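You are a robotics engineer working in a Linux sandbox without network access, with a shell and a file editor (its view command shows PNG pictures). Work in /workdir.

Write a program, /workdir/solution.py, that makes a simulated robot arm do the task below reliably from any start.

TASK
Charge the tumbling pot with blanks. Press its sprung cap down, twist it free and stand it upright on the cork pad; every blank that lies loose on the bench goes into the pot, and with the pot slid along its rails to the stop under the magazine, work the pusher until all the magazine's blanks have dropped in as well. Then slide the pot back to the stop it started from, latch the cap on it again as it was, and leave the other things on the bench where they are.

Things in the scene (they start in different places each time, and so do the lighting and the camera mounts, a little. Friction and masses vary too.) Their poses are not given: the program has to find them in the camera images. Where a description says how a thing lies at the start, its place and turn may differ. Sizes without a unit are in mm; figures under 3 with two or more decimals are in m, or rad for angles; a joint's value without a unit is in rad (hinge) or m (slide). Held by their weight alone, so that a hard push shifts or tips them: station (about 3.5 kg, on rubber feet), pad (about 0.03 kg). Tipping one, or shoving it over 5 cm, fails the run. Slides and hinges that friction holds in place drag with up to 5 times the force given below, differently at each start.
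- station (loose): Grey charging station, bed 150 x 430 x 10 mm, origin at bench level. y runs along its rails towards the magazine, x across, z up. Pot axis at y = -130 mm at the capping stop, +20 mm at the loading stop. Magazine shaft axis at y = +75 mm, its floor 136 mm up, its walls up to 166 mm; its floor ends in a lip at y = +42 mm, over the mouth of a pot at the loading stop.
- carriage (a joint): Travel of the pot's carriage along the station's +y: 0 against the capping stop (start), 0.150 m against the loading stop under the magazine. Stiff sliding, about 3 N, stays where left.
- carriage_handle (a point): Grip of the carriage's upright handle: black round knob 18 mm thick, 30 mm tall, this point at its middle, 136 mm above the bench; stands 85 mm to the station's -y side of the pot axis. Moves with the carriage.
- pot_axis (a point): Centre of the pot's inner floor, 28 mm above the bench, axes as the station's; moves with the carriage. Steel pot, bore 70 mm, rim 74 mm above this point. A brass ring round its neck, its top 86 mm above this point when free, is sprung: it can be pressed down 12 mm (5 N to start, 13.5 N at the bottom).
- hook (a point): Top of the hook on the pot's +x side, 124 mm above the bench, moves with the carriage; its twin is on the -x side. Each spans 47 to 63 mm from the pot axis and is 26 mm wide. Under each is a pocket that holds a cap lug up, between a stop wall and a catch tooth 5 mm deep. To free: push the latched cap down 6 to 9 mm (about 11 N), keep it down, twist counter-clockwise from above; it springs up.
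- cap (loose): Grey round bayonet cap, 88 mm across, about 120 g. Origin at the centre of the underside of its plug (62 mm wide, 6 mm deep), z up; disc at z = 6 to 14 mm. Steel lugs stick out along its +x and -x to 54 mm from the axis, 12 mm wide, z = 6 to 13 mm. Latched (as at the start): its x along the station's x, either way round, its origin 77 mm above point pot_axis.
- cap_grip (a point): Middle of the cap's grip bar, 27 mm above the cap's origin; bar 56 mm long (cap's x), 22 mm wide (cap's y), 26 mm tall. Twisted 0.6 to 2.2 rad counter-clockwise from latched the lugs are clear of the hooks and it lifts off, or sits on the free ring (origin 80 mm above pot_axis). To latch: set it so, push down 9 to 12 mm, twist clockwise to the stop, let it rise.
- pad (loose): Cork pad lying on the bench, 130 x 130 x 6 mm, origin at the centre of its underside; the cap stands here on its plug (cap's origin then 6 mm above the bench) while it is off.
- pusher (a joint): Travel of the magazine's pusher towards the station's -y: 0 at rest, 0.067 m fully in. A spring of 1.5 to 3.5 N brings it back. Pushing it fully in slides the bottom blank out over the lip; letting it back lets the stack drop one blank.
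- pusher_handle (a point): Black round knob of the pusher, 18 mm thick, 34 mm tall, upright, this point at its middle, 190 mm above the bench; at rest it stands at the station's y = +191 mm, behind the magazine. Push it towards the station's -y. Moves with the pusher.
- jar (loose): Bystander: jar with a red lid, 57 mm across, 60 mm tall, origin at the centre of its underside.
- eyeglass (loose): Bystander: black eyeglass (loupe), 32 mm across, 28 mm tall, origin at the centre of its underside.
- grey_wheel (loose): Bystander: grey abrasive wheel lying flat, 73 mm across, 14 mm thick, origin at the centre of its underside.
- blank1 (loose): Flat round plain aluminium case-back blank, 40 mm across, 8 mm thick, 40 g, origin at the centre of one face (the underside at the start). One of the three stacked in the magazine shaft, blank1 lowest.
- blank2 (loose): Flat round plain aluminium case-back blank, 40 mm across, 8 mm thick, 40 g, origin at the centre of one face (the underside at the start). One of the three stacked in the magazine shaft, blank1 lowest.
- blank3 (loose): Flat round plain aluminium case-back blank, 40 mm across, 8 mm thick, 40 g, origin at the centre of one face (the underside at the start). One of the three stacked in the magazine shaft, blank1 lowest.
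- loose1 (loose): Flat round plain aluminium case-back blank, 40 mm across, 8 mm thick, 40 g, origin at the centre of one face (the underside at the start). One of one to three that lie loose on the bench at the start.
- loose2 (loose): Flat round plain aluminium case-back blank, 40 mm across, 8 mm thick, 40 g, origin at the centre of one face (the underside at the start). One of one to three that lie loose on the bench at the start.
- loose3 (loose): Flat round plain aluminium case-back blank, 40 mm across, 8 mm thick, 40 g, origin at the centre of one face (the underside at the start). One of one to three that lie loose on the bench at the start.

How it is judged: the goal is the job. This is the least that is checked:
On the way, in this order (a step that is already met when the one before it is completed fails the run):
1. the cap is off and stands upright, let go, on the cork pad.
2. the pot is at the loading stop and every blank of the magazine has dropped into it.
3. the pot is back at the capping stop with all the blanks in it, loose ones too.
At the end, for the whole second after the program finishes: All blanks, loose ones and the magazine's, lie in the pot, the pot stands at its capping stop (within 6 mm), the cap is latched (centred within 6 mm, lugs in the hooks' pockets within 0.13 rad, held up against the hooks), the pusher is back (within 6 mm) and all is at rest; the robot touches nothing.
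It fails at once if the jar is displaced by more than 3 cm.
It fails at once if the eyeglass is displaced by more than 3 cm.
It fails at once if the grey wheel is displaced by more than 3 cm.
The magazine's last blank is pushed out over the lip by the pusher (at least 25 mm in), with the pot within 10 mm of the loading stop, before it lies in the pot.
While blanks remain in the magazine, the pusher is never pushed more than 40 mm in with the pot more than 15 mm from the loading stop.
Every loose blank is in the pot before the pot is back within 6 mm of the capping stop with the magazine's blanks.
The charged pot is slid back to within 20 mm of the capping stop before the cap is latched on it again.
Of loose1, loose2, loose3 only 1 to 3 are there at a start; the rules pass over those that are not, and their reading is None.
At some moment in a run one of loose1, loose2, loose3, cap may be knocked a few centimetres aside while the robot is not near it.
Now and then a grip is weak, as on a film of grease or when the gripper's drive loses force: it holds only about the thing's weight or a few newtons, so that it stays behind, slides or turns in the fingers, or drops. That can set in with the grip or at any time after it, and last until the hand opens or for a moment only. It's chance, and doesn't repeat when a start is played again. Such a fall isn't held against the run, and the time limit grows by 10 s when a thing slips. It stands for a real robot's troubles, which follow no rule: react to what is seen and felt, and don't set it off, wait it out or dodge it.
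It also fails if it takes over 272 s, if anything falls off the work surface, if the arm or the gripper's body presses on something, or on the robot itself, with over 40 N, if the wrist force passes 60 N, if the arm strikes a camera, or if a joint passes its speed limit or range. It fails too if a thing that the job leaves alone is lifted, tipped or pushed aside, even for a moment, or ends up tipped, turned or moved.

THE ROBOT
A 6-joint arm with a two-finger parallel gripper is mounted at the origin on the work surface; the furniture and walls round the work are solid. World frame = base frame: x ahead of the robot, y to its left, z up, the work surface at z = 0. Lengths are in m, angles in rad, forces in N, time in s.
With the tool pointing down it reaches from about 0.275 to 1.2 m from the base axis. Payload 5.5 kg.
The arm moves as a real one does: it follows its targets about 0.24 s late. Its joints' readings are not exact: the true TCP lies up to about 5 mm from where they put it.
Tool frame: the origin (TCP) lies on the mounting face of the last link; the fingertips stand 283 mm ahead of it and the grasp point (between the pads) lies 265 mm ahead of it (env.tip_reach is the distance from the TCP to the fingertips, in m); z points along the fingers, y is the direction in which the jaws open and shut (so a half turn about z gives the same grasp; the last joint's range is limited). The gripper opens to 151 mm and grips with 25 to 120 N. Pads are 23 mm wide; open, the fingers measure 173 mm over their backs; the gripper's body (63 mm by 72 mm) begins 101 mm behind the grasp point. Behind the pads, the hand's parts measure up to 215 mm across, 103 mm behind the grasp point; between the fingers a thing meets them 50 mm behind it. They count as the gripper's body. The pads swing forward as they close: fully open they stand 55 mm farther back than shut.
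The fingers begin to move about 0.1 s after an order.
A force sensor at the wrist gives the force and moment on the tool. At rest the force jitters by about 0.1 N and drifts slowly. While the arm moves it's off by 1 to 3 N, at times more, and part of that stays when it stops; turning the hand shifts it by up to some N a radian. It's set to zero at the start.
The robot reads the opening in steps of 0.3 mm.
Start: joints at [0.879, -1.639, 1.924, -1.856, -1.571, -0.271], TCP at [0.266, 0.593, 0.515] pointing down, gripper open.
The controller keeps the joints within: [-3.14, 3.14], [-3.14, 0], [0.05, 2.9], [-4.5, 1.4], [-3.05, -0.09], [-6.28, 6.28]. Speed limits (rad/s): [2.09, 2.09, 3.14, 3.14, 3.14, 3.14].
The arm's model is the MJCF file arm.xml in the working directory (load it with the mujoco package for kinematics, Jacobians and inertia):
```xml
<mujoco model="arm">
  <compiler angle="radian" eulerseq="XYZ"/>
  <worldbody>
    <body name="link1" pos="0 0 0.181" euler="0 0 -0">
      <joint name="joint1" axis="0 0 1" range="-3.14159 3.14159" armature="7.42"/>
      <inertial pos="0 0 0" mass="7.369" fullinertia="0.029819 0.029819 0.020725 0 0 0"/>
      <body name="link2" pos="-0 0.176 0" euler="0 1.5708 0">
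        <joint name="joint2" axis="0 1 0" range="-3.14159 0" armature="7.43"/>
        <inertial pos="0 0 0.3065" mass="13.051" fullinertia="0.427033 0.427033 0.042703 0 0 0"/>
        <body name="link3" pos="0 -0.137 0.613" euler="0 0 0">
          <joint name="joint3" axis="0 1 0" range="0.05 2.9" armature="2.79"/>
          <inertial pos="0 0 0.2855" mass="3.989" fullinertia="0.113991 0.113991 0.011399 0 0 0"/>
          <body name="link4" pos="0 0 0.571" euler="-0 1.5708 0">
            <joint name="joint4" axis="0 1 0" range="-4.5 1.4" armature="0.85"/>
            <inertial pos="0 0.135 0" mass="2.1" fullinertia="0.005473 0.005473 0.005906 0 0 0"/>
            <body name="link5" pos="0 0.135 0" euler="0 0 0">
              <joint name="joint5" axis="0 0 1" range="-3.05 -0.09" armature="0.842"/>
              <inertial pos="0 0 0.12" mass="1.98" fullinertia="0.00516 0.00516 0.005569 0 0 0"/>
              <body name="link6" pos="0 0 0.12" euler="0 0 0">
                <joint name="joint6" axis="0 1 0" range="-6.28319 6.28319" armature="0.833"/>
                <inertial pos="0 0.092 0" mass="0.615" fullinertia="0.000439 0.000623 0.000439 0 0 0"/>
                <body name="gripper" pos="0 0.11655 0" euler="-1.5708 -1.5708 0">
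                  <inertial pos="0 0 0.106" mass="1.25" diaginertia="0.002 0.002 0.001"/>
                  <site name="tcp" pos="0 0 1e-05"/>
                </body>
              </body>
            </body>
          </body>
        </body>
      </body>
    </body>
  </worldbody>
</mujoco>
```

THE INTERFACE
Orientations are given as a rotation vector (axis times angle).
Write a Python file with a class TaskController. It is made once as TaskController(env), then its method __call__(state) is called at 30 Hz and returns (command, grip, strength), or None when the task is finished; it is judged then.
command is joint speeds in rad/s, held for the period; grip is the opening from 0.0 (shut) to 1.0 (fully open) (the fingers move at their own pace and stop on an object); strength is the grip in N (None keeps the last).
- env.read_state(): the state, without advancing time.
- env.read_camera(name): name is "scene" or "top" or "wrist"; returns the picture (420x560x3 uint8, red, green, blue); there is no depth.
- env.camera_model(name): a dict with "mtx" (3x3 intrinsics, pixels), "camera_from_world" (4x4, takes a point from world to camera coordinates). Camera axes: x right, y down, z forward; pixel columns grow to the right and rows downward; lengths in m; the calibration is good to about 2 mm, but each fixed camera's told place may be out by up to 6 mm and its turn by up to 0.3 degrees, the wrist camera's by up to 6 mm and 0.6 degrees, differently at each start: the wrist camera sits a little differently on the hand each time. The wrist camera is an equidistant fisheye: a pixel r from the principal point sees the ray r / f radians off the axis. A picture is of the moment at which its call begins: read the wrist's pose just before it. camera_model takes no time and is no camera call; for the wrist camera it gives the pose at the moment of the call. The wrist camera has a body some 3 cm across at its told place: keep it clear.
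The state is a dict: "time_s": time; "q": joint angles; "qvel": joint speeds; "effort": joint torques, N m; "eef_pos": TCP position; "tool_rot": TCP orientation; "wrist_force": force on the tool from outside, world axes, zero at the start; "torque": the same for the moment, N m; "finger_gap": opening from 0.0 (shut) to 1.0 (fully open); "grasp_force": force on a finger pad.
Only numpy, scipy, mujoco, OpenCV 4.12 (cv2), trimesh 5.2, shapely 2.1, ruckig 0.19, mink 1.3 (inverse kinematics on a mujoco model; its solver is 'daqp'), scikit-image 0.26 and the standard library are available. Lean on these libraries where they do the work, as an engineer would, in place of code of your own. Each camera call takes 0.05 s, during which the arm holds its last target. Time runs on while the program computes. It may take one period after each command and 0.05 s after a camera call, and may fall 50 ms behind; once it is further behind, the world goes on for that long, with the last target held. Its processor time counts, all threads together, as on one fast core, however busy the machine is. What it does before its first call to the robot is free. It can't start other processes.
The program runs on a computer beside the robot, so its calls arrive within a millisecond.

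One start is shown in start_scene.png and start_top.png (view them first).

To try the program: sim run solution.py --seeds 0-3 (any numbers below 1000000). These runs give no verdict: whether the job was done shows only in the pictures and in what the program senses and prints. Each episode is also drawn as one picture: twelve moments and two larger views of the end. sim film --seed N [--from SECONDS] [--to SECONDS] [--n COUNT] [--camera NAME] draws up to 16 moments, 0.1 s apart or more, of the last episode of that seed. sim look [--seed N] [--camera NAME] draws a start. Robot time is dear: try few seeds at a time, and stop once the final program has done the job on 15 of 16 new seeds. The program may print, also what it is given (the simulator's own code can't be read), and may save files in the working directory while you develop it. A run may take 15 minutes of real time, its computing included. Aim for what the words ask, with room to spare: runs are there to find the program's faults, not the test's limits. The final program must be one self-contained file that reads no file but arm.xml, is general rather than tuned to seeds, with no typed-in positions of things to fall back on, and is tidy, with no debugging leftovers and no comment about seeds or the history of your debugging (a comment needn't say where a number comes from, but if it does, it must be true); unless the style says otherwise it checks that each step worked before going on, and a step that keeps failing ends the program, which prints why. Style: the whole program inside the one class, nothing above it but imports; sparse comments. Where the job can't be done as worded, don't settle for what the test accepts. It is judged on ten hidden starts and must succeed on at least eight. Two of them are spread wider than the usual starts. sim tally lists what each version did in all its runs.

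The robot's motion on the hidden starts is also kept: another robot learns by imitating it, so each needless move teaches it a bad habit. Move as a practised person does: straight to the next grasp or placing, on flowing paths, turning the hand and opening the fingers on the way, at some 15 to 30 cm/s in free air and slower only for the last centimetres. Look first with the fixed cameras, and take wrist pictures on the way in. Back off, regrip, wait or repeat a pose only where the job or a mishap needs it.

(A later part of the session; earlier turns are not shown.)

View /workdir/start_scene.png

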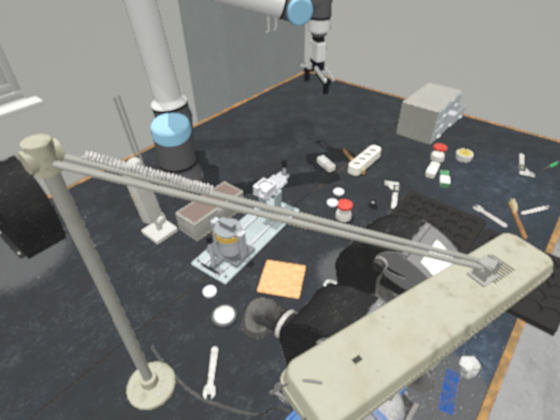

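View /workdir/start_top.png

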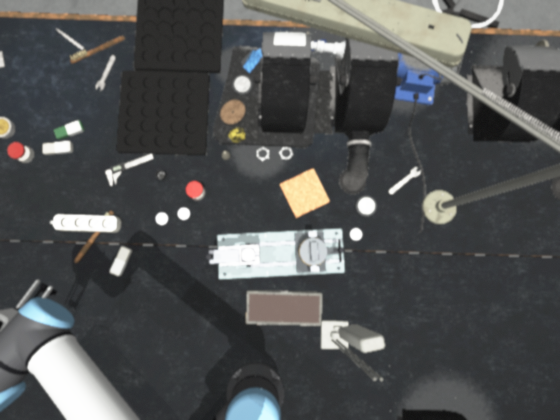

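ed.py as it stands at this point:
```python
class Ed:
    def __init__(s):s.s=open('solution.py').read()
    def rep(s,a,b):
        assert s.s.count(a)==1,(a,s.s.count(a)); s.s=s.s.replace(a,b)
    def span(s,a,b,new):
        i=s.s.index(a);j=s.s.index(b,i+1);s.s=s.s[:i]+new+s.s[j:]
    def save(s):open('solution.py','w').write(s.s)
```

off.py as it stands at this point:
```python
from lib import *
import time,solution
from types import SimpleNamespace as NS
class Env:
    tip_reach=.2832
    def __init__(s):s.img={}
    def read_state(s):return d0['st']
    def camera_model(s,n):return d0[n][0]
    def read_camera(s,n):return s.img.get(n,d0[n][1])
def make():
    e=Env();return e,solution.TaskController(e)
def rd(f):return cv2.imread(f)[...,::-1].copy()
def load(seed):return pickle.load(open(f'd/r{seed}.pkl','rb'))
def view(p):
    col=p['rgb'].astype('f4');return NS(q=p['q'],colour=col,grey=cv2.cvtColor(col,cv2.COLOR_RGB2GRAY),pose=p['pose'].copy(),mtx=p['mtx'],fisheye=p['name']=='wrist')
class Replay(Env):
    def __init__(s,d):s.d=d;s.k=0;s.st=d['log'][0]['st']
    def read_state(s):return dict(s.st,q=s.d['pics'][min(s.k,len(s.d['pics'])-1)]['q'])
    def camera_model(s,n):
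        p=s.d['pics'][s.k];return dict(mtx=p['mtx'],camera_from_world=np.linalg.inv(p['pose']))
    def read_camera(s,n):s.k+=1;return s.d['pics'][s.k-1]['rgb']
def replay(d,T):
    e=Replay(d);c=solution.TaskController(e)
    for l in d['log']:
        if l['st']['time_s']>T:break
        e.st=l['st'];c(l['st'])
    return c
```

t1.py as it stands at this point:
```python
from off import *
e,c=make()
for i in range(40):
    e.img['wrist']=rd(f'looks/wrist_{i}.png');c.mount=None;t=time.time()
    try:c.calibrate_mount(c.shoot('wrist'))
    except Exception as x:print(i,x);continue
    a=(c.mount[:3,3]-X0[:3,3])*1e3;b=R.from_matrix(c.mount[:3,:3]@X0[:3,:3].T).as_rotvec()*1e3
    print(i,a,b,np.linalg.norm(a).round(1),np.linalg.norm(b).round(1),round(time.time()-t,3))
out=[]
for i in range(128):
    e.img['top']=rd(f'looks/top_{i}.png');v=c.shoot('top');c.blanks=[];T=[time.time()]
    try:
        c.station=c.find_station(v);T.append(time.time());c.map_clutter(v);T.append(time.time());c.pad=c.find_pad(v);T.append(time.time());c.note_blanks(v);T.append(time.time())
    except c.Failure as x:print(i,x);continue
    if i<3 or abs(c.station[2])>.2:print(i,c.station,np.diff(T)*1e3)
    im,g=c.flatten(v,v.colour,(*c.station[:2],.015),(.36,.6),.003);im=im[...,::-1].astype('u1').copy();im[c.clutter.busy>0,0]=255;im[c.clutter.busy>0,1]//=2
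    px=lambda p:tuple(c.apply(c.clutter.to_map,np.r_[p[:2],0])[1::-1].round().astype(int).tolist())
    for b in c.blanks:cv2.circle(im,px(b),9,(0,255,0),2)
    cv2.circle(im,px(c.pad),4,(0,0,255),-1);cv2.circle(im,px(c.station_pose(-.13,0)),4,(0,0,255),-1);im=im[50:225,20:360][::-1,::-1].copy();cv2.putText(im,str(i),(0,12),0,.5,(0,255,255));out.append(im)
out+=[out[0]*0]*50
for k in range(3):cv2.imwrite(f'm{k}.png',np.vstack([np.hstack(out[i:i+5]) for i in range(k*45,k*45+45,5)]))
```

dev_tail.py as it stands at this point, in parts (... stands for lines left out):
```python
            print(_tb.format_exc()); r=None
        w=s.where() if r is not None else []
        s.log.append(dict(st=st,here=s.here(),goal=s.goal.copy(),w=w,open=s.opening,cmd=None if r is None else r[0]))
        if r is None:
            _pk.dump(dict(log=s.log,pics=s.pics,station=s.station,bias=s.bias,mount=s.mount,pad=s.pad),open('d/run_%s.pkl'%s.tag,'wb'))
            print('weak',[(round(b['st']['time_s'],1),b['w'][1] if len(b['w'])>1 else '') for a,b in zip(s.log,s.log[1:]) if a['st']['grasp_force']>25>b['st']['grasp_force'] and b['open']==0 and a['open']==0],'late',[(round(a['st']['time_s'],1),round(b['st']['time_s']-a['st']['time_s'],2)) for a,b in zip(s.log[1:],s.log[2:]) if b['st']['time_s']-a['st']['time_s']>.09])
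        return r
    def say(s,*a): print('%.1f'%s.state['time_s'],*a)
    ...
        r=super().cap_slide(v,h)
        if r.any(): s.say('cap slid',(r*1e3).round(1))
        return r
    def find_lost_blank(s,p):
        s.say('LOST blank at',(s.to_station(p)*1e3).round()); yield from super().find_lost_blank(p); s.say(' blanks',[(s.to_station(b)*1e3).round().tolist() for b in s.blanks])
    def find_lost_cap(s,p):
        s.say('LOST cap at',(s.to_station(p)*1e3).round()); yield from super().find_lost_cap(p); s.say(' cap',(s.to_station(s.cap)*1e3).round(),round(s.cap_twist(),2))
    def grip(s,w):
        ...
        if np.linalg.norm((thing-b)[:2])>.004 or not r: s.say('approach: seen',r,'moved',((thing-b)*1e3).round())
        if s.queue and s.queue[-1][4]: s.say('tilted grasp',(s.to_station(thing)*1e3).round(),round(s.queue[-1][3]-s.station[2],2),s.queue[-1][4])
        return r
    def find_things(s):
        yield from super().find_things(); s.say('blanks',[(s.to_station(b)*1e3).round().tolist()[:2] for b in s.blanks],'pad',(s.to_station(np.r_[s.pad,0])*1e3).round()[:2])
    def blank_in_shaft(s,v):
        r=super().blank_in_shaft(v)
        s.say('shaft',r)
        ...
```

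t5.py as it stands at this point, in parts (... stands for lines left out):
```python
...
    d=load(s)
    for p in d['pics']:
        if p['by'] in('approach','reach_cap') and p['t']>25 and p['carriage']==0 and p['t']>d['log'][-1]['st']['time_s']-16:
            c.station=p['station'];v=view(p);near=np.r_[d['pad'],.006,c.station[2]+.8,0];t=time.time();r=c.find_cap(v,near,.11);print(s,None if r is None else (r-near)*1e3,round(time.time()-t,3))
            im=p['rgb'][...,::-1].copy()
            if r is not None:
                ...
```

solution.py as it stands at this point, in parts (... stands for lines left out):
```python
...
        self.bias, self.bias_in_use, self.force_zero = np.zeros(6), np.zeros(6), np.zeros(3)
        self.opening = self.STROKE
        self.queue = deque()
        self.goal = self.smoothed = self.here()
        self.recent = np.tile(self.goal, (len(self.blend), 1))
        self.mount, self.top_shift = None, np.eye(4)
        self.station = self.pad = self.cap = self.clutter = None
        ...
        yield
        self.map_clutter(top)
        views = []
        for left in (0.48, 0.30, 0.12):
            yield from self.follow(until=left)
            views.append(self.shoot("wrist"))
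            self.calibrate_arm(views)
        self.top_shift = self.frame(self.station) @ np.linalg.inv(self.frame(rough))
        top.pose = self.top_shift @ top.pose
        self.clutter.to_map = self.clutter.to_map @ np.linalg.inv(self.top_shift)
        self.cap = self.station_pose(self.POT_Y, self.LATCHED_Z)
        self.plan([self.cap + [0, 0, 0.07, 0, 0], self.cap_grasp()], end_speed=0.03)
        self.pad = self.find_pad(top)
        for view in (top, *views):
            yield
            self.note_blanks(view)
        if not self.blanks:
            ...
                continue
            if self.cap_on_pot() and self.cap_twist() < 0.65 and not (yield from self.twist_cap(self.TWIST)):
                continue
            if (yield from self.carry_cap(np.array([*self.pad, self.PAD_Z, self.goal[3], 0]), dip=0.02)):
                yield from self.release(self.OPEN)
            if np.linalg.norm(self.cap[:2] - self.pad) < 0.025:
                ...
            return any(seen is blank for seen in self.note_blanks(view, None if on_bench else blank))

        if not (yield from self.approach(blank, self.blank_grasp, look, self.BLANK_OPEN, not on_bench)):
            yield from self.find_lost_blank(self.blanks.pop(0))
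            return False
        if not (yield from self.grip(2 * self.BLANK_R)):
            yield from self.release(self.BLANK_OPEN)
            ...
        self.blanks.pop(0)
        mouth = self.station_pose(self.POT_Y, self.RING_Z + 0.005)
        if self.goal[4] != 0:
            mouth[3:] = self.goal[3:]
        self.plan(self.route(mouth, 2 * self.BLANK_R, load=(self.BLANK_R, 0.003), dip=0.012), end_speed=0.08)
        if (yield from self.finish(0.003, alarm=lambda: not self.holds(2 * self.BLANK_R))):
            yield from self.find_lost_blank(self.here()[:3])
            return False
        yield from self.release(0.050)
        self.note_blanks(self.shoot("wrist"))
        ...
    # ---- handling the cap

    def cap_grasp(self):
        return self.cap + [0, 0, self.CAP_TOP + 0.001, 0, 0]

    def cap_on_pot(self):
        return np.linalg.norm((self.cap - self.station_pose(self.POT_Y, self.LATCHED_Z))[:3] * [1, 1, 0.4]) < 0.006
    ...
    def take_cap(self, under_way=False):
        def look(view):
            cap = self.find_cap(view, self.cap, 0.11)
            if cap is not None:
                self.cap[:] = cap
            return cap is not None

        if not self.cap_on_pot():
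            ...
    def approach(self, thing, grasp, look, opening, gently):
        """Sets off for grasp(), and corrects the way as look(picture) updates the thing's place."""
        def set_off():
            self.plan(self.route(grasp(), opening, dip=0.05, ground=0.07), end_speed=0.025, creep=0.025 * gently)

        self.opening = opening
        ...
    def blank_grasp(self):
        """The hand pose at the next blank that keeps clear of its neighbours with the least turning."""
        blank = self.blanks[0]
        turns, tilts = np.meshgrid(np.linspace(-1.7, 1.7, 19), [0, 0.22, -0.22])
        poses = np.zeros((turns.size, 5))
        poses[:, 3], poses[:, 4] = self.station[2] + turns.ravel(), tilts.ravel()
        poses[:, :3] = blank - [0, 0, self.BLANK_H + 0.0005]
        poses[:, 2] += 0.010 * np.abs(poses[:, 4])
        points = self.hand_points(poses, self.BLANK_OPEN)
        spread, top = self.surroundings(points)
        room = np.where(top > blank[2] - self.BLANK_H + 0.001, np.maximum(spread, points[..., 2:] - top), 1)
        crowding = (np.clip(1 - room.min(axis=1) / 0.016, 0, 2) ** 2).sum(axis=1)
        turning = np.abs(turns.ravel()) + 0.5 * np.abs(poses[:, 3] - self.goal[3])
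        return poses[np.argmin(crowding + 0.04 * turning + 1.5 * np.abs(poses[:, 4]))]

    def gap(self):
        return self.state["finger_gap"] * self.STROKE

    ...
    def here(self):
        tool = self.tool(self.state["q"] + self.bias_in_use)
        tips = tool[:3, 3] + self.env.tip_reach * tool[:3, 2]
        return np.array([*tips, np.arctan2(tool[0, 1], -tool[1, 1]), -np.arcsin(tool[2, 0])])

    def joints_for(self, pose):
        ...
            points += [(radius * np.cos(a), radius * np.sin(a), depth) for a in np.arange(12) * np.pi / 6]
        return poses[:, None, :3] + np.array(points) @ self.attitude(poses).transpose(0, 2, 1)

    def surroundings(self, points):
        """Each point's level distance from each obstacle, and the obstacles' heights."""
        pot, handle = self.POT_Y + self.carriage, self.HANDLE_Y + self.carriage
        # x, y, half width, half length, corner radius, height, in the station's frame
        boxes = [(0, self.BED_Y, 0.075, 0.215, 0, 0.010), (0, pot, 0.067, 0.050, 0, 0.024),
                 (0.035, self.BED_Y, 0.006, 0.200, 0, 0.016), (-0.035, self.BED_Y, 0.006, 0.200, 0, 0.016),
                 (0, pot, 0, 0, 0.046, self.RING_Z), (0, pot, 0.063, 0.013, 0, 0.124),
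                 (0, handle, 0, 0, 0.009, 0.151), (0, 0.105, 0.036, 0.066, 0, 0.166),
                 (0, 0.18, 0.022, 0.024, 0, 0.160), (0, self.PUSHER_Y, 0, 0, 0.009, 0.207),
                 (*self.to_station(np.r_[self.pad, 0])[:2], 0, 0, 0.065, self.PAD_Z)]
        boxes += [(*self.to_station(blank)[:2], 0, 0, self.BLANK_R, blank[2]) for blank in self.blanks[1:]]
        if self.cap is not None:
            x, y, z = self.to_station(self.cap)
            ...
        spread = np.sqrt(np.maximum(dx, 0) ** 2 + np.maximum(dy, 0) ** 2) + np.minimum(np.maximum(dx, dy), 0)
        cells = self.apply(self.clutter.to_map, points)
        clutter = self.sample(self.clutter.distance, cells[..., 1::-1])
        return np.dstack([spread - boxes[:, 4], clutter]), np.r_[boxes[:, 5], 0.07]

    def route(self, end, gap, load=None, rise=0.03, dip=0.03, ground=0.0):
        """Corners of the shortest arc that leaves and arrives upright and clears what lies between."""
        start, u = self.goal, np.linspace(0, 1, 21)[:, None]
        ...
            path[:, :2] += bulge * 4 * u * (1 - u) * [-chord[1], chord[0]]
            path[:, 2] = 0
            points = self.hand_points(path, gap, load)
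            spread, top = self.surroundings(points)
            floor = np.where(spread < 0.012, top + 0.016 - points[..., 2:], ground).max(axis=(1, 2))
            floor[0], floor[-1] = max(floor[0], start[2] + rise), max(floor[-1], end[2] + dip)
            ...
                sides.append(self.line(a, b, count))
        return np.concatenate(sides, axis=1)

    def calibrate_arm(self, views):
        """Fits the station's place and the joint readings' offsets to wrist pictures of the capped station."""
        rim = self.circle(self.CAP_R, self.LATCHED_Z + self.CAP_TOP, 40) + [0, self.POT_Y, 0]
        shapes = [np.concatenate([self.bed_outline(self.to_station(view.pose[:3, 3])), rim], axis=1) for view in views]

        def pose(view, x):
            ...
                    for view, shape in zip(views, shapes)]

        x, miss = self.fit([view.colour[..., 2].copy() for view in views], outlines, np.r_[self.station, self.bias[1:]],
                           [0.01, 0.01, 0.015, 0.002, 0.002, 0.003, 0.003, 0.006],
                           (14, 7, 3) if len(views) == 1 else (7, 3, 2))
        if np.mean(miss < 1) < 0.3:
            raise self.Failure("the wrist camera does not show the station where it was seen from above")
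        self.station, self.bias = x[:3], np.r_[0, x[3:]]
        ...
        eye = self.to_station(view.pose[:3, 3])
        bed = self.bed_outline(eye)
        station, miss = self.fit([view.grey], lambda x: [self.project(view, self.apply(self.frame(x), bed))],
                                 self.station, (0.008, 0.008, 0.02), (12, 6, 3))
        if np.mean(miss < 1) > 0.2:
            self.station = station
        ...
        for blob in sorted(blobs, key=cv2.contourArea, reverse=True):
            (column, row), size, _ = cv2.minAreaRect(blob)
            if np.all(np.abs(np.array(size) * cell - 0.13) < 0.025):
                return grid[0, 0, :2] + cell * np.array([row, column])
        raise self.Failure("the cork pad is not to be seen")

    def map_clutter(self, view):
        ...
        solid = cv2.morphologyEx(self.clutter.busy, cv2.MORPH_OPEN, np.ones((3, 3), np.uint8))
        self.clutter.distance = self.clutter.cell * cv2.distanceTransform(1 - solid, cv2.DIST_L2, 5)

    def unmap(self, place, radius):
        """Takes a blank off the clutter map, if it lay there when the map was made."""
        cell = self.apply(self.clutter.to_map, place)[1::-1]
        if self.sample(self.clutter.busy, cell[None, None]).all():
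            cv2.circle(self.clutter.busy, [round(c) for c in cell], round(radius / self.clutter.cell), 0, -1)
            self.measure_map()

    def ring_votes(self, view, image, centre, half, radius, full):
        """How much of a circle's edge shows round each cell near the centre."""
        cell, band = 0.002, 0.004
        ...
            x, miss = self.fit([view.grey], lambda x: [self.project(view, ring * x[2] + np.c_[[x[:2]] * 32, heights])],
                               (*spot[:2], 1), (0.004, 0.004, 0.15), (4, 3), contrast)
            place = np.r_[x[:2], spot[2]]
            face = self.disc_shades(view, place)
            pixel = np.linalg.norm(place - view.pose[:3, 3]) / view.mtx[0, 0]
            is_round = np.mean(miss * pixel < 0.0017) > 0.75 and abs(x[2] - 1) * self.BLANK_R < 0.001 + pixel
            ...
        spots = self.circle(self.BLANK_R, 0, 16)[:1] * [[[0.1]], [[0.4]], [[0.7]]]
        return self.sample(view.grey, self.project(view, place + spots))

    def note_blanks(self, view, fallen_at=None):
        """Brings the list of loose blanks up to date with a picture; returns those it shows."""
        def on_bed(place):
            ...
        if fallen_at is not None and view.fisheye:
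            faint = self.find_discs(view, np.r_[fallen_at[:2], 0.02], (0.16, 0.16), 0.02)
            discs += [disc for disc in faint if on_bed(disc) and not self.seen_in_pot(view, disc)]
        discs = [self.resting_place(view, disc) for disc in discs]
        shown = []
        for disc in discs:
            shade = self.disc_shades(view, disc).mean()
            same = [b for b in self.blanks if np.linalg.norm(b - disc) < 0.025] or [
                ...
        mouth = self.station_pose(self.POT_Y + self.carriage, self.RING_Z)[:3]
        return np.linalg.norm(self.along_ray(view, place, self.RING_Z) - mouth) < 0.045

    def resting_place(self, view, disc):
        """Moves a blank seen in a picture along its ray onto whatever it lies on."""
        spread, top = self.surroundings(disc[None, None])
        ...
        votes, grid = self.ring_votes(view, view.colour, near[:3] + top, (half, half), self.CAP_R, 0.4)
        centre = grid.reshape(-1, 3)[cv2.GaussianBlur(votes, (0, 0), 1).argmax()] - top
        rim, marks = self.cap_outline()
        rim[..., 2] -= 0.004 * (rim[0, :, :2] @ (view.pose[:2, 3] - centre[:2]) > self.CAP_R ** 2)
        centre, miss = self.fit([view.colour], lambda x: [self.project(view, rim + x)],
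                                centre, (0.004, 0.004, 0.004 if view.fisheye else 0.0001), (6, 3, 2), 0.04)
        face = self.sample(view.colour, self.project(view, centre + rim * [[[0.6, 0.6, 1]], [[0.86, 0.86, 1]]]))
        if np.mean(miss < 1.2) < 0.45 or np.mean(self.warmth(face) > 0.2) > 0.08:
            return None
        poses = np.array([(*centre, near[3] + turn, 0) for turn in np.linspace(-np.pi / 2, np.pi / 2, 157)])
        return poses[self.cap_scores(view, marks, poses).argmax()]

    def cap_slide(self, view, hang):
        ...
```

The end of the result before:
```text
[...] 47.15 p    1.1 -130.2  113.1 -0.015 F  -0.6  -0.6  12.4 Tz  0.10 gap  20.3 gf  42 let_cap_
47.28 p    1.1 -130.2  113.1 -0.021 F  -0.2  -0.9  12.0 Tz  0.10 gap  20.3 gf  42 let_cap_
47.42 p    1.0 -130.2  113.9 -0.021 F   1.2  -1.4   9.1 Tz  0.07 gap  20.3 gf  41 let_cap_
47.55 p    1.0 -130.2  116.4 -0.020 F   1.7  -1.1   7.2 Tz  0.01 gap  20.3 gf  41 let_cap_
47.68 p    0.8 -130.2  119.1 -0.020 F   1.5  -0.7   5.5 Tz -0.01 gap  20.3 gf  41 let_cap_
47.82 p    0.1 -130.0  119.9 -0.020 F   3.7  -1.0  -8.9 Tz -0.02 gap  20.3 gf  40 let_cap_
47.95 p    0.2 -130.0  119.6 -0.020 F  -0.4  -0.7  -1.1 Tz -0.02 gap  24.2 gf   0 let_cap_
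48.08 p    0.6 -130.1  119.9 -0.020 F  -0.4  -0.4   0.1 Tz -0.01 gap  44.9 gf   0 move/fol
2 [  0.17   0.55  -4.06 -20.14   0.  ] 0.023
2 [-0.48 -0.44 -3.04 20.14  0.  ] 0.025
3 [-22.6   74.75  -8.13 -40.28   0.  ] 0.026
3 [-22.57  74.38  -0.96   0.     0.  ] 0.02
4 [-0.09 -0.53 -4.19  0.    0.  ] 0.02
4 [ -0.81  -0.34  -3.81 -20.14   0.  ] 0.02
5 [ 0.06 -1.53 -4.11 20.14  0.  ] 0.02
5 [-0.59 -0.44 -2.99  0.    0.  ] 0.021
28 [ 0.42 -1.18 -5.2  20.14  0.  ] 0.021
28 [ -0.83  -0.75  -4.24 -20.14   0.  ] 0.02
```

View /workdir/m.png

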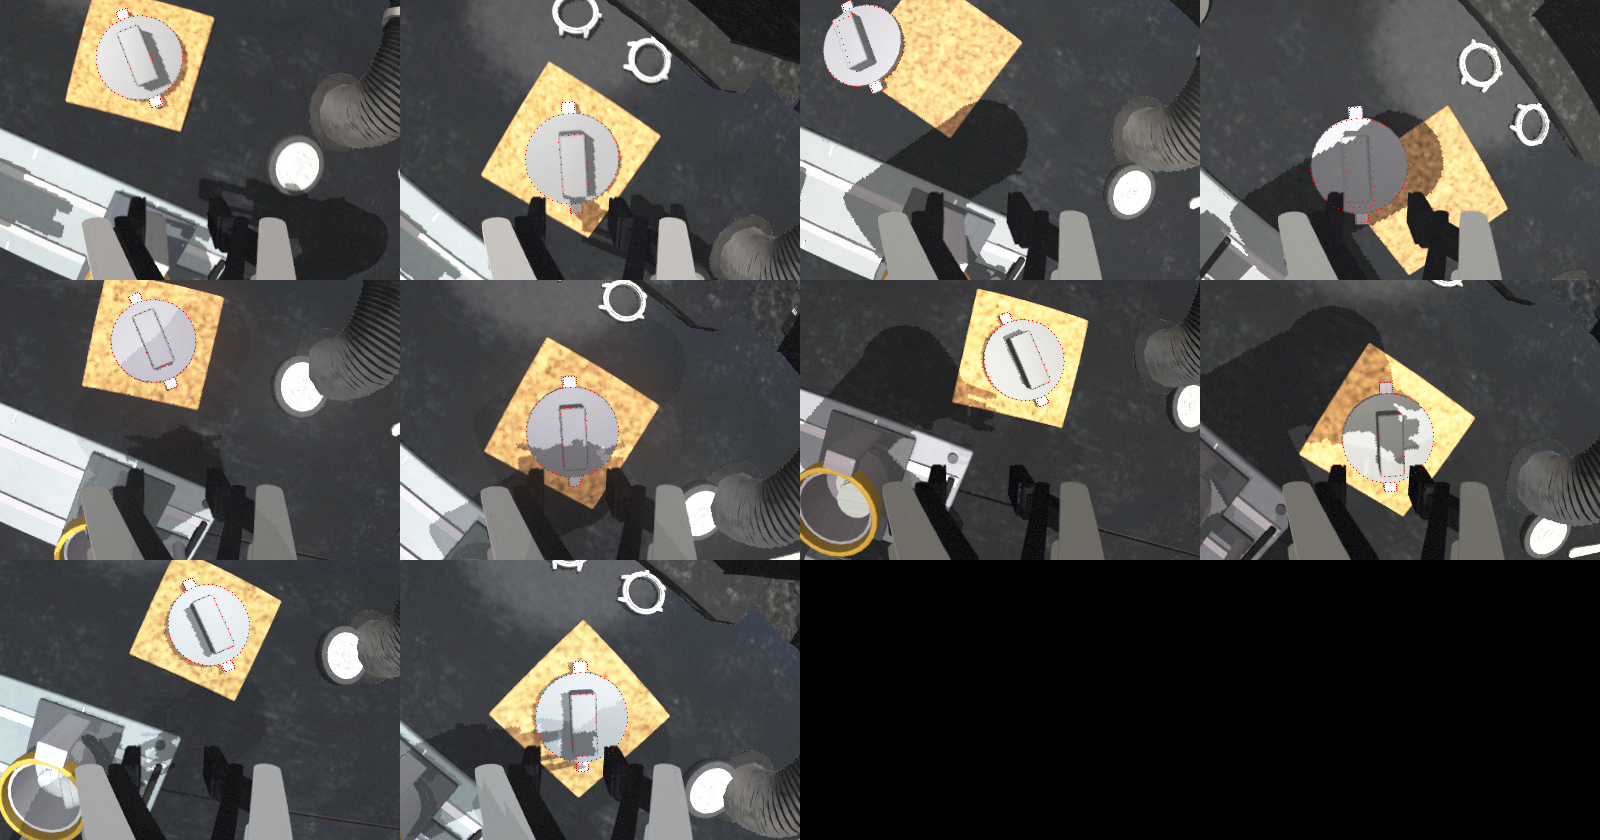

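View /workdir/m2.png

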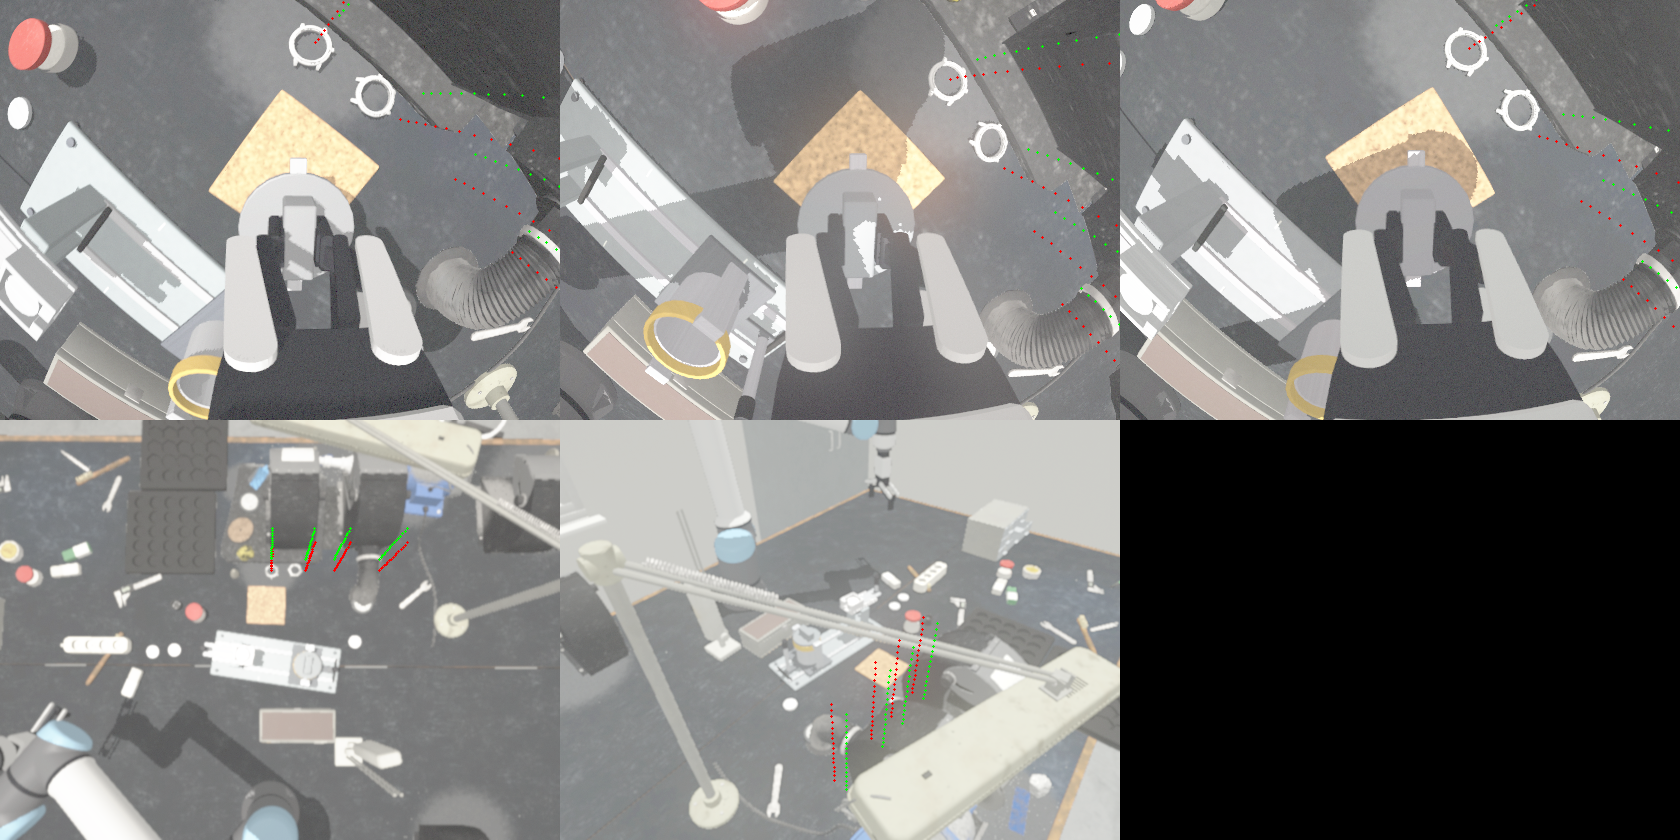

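```bash
cd /workdir; python - <<'E'
from ed import Ed
e=Ed()
e.rep("    TRIES = 6\n","    FAR_SIDE = 0.81  # the bench is taken up by machines beyond this x\n    TRIES = 6\n")
e.rep('''        for left in (0.48, 0.30, 0.12):
            yield from self.follow(until=left)
            views.append(self.shoot("wrist"))
            self.calibrate_arm(views)
''','''        for left in (0.42, 0.25, 0.10):
            yield from self.follow(until=left)
            views.append(self.shoot("wrist"))
        self.calibrate_arm(views)
''')
e.rep('''        self.pad = self.find_pad(top)
''','''        yield
        self.pad = self.find_pad(top)
''')
e.rep('''            if (yield from self.carry_cap(np.array([*self.pad, self.PAD_Z, self.goal[3], 0]), dip=0.02)):''',
'''            places = np.array([(*self.pad, self.PAD_Z, self.goal[3] + turn, 0) for turn in np.linspace(-1.2, 1.2, 13)])
            place = places[self.clearest(places + [0, 0, self.CAP_TOP, 0, 0], self.OPEN, 0.03)]
            if (yield from self.carry_cap(place, dip=0.02)):''')
e.rep('''            yield from self.find_lost_blank(self.blanks.pop(0))
            return False''','''            if not (yield from self.find_lost_blank(self.blanks.pop(0))):
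                print("No blank lies where one had been seen, nor anywhere round about.")
            return False''')
e.rep('''            mouth[3:] = self.goal[3:]
''','''            mouth[3:] = self.goal[3:]
            mouth[:2] += self.goal[:2] - blank[:2]
''')
e.rep('''            yield from self.find_lost_blank(self.here()[:3])
            return False''','''            off_axis = np.linalg.norm(self.here()[:2] - mouth[:2])
            if not (yield from self.find_lost_blank(self.here()[:3], off_axis > 0.012)) and off_axis > 0.05:
                raise self.Failure("a blank fell short of the pot and is not to be seen")
            return False''')
e.span("    def find_lost_blank","    def find_lost_cap",'''    def find_lost_blank(self, place, thorough=True):
        known = len(self.blanks)

        def look(view):
            self.note_blanks(view, place)
            return len(self.blanks) > known

        return (yield from self.search(place, look, thorough))

''')
e.rep('''        return self.cap + [0, 0, self.CAP_TOP + 0.001, 0, 0]
''','''        grasp = self.cap + [0, 0, self.CAP_TOP + 0.001, 0, 0]
        if self.cap_on_pot():
            grasp[3] = self.station[2] + self.cap_twist()
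            return grasp
        grasp[3] = self.station[2] + (grasp[3] - self.station[2]) % np.pi
        poses = np.array([grasp, grasp - [0, 0, 0, np.pi, 0], grasp + [0, 0, 0, np.pi, 0]])
        poses = poses[np.abs(poses[:, 3]) < 4.5]
        return poses[self.clearest(poses, self.OPEN, self.cap[2] + 0.04)]
''')
e.rep("self.plan([self.cap + [0, 0, 0.07, 0, 0], self.cap_grasp()]","self.plan([self.cap + [0, 0, 0.07, 0, 0], self.cap_grasp()]")
e.rep('''            if cap is not None:
                self.cap[:] = cap
''','''            if cap is not None:
                self.cap[:] = cap
''')
e.span('''        turns, tilts = np.meshgrid''',"    def gap(self)",'''        yaws, tilts = (part.ravel() for part in np.meshgrid(
            self.station[2] + np.linspace(-1.7, 1.7, 19), [0, 0.2, -0.2, 0.36, -0.36]))
        # A leaning hand grips with the lower corner of its pads.
        poses = np.c_[blank[0] - 0.015 * tilts * np.cos(yaws), blank[1] - 0.015 * tilts * np.sin(yaws),
                      blank[2] - self.BLANK_H - 0.0005 + 0.011 * np.abs(tilts), yaws, tilts]
        return poses[self.clearest(poses, self.BLANK_OPEN, blank[2] - self.BLANK_H + 0.001)]

''')
e.rep('''    def route(self''','''    def clearest(self, poses, gap, above):
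        """Which hand pose best keeps off the obstacles taller than the height given, with little turning."""
        points = self.hand_points(poses, gap)
        spread, top = self.surroundings(points)
        room = np.where(top > above, np.maximum(spread, points[..., 2:] - top), 1).min(axis=1)
        crowding = (np.clip(1 - room / 0.016, 0, 5) ** 2).sum(axis=1)
        turning = np.abs(poses[:, 3] - self.station[2]) + np.abs(poses[:, 3] - self.goal[3]) * 1.1
        return np.argmin(crowding + 0.03 * turning + 1.5 * np.abs(poses[:, 4]))

    def support(self, place, reach):
        """The height of the low, flat thing that lies within reach of the place, if any."""
        spread, top = self.surroundings(place[None, None])
        flat = np.s_[:5]
        return top[flat][spread[0, 0, flat] < reach].max(initial=0)

    def route(self''')
e.span("        boxes = [(0, self.BED_Y","        boxes += [(*self.to_station(blank)",'''        boxes = [(*self.to_station(np.r_[self.pad, 0])[:2], 0, 0, 0.068, self.PAD_Z),
                 (0, self.BED_Y, 0.075, 0.215, 0, 0.010), (0, pot, 0.067, 0.050, 0, 0.024),
                 (0.035, self.BED_Y, 0.006, 0.200, 0, 0.016), (-0.035, self.BED_Y, 0.006, 0.200, 0, 0.016),
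                 (0, pot, 0, 0, 0.046, self.RING_Z), (0, pot, 0.063, 0.013, 0, 0.124),
                 (0, handle, 0, 0, 0.009, 0.151), (0, 0.105, 0.036, 0.066, 0, 0.166),
                 (0, 0.18, 0.022, 0.024, 0, 0.160), (0, self.PUSHER_Y, 0, 0, 0.009, 0.207)]
''')
e.rep('''    def surroundings(self, points):
        """Each point's level distance from each obstacle, and the obstacles' heights."""''','''    def surroundings(self, points, clutter_height=0.07):
        """Each point's level distance from each obstacle, and their heights; the five flat ones come first."""''')
e.rep("        return np.dstack([spread - boxes[:, 4], clutter]), np.r_[boxes[:, 5], 0.07]",
"        return (np.dstack([spread - boxes[:, 4], clutter, self.FAR_SIDE - points[..., 0]]),\n                np.r_[boxes[:, 5], clutter_height, 0.3])")
e.rep('''            spread, top = self.surroundings(points)
            floor''','''            spread, top = self.surroundings(points, 0.105)
            floor''')
e.rep("dip=0.05, ground=0.07)","dip=0.05, ground=0.08)")
e.rep('''        return np.array([*tips, np.arctan2(tool[0, 1], -tool[1, 1]), -np.arcsin(tool[2, 0])])''',
'''        yaw = (np.arctan2(tool[0, 1], -tool[1, 1]) - self.goal[3] + np.pi) % (2 * np.pi) - np.pi + self.goal[3]
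        return np.array([*tips, yaw, -np.arcsin(tool[2, 0])])''')
e.rep('''        self.goal = self.smoothed = self.here()
''','''        self.goal = np.zeros(5)
        self.goal = self.smoothed = self.here()
''')
# station fit
e.rep('''        shapes = [np.concatenate''','''        self.station = self.snap_to_bed(views[-1])
        shapes = [np.concatenate''')
e.rep('''[0.01, 0.01, 0.015, 0.002, 0.002, 0.003, 0.003, 0.006],
                           (14, 7, 3) if len(views) == 1 else (7, 3, 2))
        if np.mean(miss < 1) < 0.3:''','''[0.01, 0.01, 0.015, 0.002, 0.002, 0.003, 0.003, 0.006], (7, 4, 2, 2))
        if np.mean(miss < 1) < 0.25:''')
e.rep('''    def calibrate_arm(self''','''    def snap_to_bed(self, view):
        """The station's place, shifted to where its bed's edges show best."""
        bed = self.apply(self.frame(self.station), self.bed_outline(self.to_station(view.pose[:3, 3])))
        steps = np.linspace(-0.021, 0.021, 15)
        shifts = np.array([(x, y, 0) for x in steps for y in steps])
        falls = self.contrasts(view.grey, self.project(view, bed + shifts[:, None, None]), 2.5)
        return self.station + shifts[np.clip(falls, 0, 0.3).sum(axis=1).argmax()]

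    def calibrate_arm(self''')
e.rep("self.station, (0.008, 0.008, 0.02), (12, 6, 3))","self.snap_to_bed(view), (0.005, 0.005, 0.02), (7, 4, 2))")
# pad off the clutter map
e.rep('''                return grid[0, 0, :2] + cell * np.array([row, column])
        raise''','''                centre = grid[row, column] if False else grid[0, 0] + cell * np.array([row, column, 0])
                self.unmap(centre, 0.1)
                return centre[:2]
        raise'''.replace("grid[row, column] if False else ",""))
e.span("    def unmap(self","    def ring_votes",'''    def unmap(self, place, radius):
        """Takes a thing of the job off the clutter map, if it lay there when the map was made."""
        cell = self.apply(self.clutter.to_map, place)[1::-1]
        if self.sample(self.clutter.busy, cell[None, None]).all():
            cv2.circle(self.clutter.busy, [round(c) for c in cell], round(radius / self.clutter.cell), 0, -1)
            self.measure_map()

''')
e.rep("self.unmap(centre, 0.1)","self.unmap(centre, 0.078)")
# blanks
e.span("            face = self.disc_shades(view, place)","    def note_blanks",'''            face, around = self.shades(view, place), self.shades(view, place, (1.35,))
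            pixel = np.linalg.norm(place - view.pose[:3, 3]) / view.mtx[0, 0]
            is_round = np.mean(miss * pixel < 0.0017) > 0.75 and abs(x[2] - 1) * self.BLANK_R < 0.001 + pixel
            is_solid = np.percentile(face, 10) > max(0.5 * face.max(), (1 + 6 * contrast) * np.percentile(around, 25))
            on_hand = view.fisheye and self.project(view, place)[1] > view.mtx[1, 2] + 0.08 * view.mtx[1, 1]
            if is_round and is_solid and not on_hand and all(np.linalg.norm(place - d) > 0.02 for d in discs):
                discs.append(place)
        return discs

    def shades(self, view, place, radii=(0.1, 0.4, 0.7)):
        """The picture's brightness on rings round a blank's place, their radii relative to its own."""
        rings = np.stack([self.circle(radius * self.BLANK_R, 0, 16)[0] for radius in radii])
        return self.sample(view.grey, self.project(view, place + rings))

''')
e.s=e.s.replace("self.disc_shades(","self.shades(")
e.rep("(1 + 6 * contrast)","(0.8 + 8 * contrast)")
e.rep("discs = [self.resting_place(view, disc) for disc in discs]","discs = [self.along_ray(view, disc, self.support(disc, 0) + self.BLANK_H) for disc in discs]")
e.span("    def resting_place","    def blank_in_shaft","")
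e.rep('''        poses = np.array([(*centre, near[3] + turn''','''        floor = self.support(centre, 0.04)
        if centre[2] < floor + 0.008:
            centre = self.along_ray(view, centre + top, floor + self.CAP_TOP) - top
        poses = np.array([(*centre, near[3] + turn''')
e.rep("rim[..., 2] -= 0.004 * (rim[0, :, :2] @ (view.pose[:2, 3] - centre[:2]) > self.CAP_R ** 2)\n        ","")
e.rep("np.linspace(-np.pi / 2, np.pi / 2, 157)])\n        return poses[self.cap_scores(view, marks, poses).argmax()]","np.linspace(-np.pi / 2, np.pi / 2, 157)])\n        return poses[self.cap_scores(view, marks, poses).argmax()]")
e.save()
E
sed -i 's/    def find_lost_blank(s,p):/    def find_lost_blank(s,p,*a):/; s/yield from super().find_lost_blank(p); s.say(. blanks.,\(.*\))$/r=yield from super().find_lost_blank(p,*a); s.say(" blanks",\1); return r/' dev_tail.py
python - <<'E'
t=open('dev_tail.py').read()
t=t.replace("""        if r is None:
            _pk.dump(""","""        if r is None or np.linalg.norm(st['wrist_force'])>48:
            _pk.dump(""").replace("            print('weak'","        if r is None:\n            print('weak'")
open('dev_tail.py','w').write(t)
t=open('t5.py').read().replace("c.station=p['station'];","c.station=p['station'];c.pad=d['pad'];c.clutter=NS(to_map=np.eye(4),distance=np.ones((3,3),'f4'));")
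open('t5.py','w').write(t)
E
python t5.py 2 3 4 5 28
cat > t6.py <<'E'
from off import *
import sys
e,c=make()
for s in sys.argv[1:]:
    d=load(s);W=[p for p in d['pics'] if p['by']=='find_things'];c.mount=d['mount'];c.bias=np.zeros(6);c.carriage=0;c.pad=d['pad']
    top=view(W[1]);c.station=c.find_station(top);rough=c.station.copy();c.map_clutter(top);V=[view(p) for p in W[2:]]
    for v in V:v.pose=c.tool(v.q)@c.mount
    t=time.time();c.calibrate_arm(V);print(s,'calib',(c.station-d['station'])*1e3,(c.station-rough)*1e3,c.bias*1e3,d['bias']*1e3,round(time.time()-t,3))
    o=[]
    for i,p in enumerate(d['pics'][1:],1):
        v=view(p);c.blanks=[]
        if v.fisheye:v.pose=c.tool(v.q+c.bias)@c.mount
        r=c.note_blanks(v);o.append(f"{i}:"+''.join('(%d,%d)'%tuple(c.to_station(b)[:2]*1e3) for b in r))
    print('   ',' '.join(o))
E
python t6.py 0 1 2 3 4 5 14 28; python t1.py | tail -3
```

View /workdir/m2.png

```text
2 [-0.07  0.26  0.    0.    0.  ] 0.025
2 [ 0.16  0.22  0.   20.14  0.  ] 0.025
3 [-22.5   73.05   0.   -60.42   0.  ] 0.024
3 [-22.3   74.64   0.     0.     0.  ] 0.024
4 [-0.39 -0.6   0.    0.    0.  ] 0.024
4 [-0.22  0.4   0.    0.    0.  ] 0.024
5 [-0.29 -0.56  0.    0.    0.  ] 0.024
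5 [-0.14  0.37  0.    0.    0.  ] 0.024
28 [-0.06 -0.34  0.    0.    0.  ] 0.024
28 [ -0.07   0.3    0.   -20.14   0.  ] 0.024
0 calib [0.01 0.38 0.8 ] [-1.39 -0.33  5.26] [0.   2.05 0.46 3.   3.21 6.57] [0.   2.31 0.62 2.56 2.73 7.38] 0.025
    1:(108,-289)(-9,321)(-26,394) 2:(-30,394)(-13,321) 3:(-13,321)(-30,394)(109,-289) 4:(-30,394)(109,-289) 5: 6:(109,-289) 7:(-13,321)(-30,394) 8:(-30,394)(-12,321) 9: 10:(-30,394) 11: 12: 13: 14: 15: 16: 17: 18: 19: 20:
1 calib [-0.06 -0.16 -0.82] [  9.01 -10.51  -2.03] [ 0.    5.07 -3.77  2.39  1.35  9.81] [ 0.    6.34 -5.68  4.4   2.02  9.17] 0.024
    1:(66,392)(129,253)(53,-383) 2:(139,245)(75,386) 3:(75,386)(139,245) 4:(75,385)(61,-399)(138,245) 5:(138,246)(75,385) 6:(138,246) 7:(61,-397) 8:(61,-396) 9: 10:(74,386) 11: 12: 13: 14: 15: 16: 17: 18: 19: 20:
2 calib [ 0.96 -1.59 -0.82] [-2.02 -3.79  1.63] [0.   1.38 0.98 1.52 1.83 6.28] [0.   0.6  1.95 1.28 1.78 6.19] 0.023
    1:(159,-346)(29,263)(-122,363) 2:(-124,360)(27,260) 3:(-124,360)(27,260) 4:(-125,360)(158,-351)(27,260) 5:(26,260) 6: 7:(157,-349) 8: 9:(26,262) 10:(27,262) 11: 12:(-125,362) 13:(-125,362) 14: 15: 16: 17: 18: 19: 20:
3 calib [-0.65 -0.15  1.01] [ 2.86  4.34 -2.64] [0.   2.67 0.03 1.83 1.35 9.22] [ 0.    3.74 -0.59  1.99  1.1   9.7 ] 0.025
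    1:(83,-379)(112,328)(42,330) 2:(117,333)(46,335) 3:(46,335) 4:(85,-377)(46,335)(117,333) 5:(117,332) 6: 7:(86,-374) 8: 9:(46,335)(116,334) 10:(117,334)(46,336) 11: 12:(116,334) 13:(117,334) 14: 15: 16: 17: 18: 19: 20:
4 calib [-0.17 -0.27  1.4 ] [ 8.85 -4.58  3.35] [ 0.    3.48 -0.51  1.73  0.92  9.2 ] [ 0.    3.89 -0.29  1.09  0.27 10.01] 0.023
    1:(48,375)(133,253)(139,-237) 2:(144,254)(57,377) 3:(151,-243) 4:(56,377)(150,-243) 5:(142,255) 6: 7:(150,-240) 8: 9:(143,255) 10:(142,255) 11: 12:(56,377) 13:(55,377) 14: 15: 16: 17: 18: 19: 20:
5 calib [-0.03 -0.16  2.52] [ 3.89 -1.91  3.63] [ 0.    2.86 -1.86  3.53  0.71  8.24] [ 0.    4.06 -2.13  3.33 -0.19  9.35] 0.016
    1:(78,-507)(37,277) 2:(41,279) 3:(41,279) 4:(41,280) 5: 6: 7:(83,-511) 8:(78,-464) 9:(78,-464) 10:(78,-464) 11: 12: 13:(40,280) 14: 15: 16: 17: 18: 19: 20: 21:
14 calib [ 0.08 -0.3  -0.96] [ 5.83 -7.29 -4.41] [ 0.    4.26 -2.23  3.98  0.64  8.85] [ 0.    5.18 -3.83  5.77  1.55  8.07] 0.017
    1:(53,249) 2:(59,243) 3:(60,242) 4:(59,242) 5: 6:(60,243) 7:(60,243) 8: 9: 10: 11: 12: 13: 14: 15: 16: 17:
28 calib [ 0.06 -0.19  1.19] [ 4.06 -7.12 -5.11] [ 0.    2.68 -0.16  3.52  0.71  8.06] [ 0.    3.25 -0.36  3.77  0.43  8.65] 0.018
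    1:(-14,267)(77,-445)(-165,180) 2:(-7,261)(-161,174) 3:(-161,174)(-7,261) 4:(81,-455)(-161,175) 5: 6: 7:(80,-453) 8: 9: 10:(-6,261)(-160,174) 11: 12:(-7,261) 13:(-7,261) 14: 15: 16: 17: 18: 19: 20: 21: 22:
38 [ 1.09 -1.95  1.05] [-0.91  0.8  -6.22] 2.5 6.3 0.022
39 [-4.16 -3.12 -1.21] [-3.13  3.46  1.1 ] 5.3 4.8 0.023
0 [ 0.5   0.02 -0.15] [19.27 11.69  5.1  37.35]
Traceback (most recent call last):
  File "/workdir/t1.py", line 16, in <module>
    im,g=c.flatten(v,v.colour,(*c.station[:2],.015),(.36,.6),.003);im=im[...,::-1].astype('u1').copy();im[c.clutter.busy>0,0]=255;im[c.clutter.busy>0,1]//=2
                                                                                                       ~~^^^^^^^^^^^^^^^^^^^^
IndexError: boolean index did not match indexed array along axis 1; size of axis is 401 but size of corresponding boolean axis is 455
```

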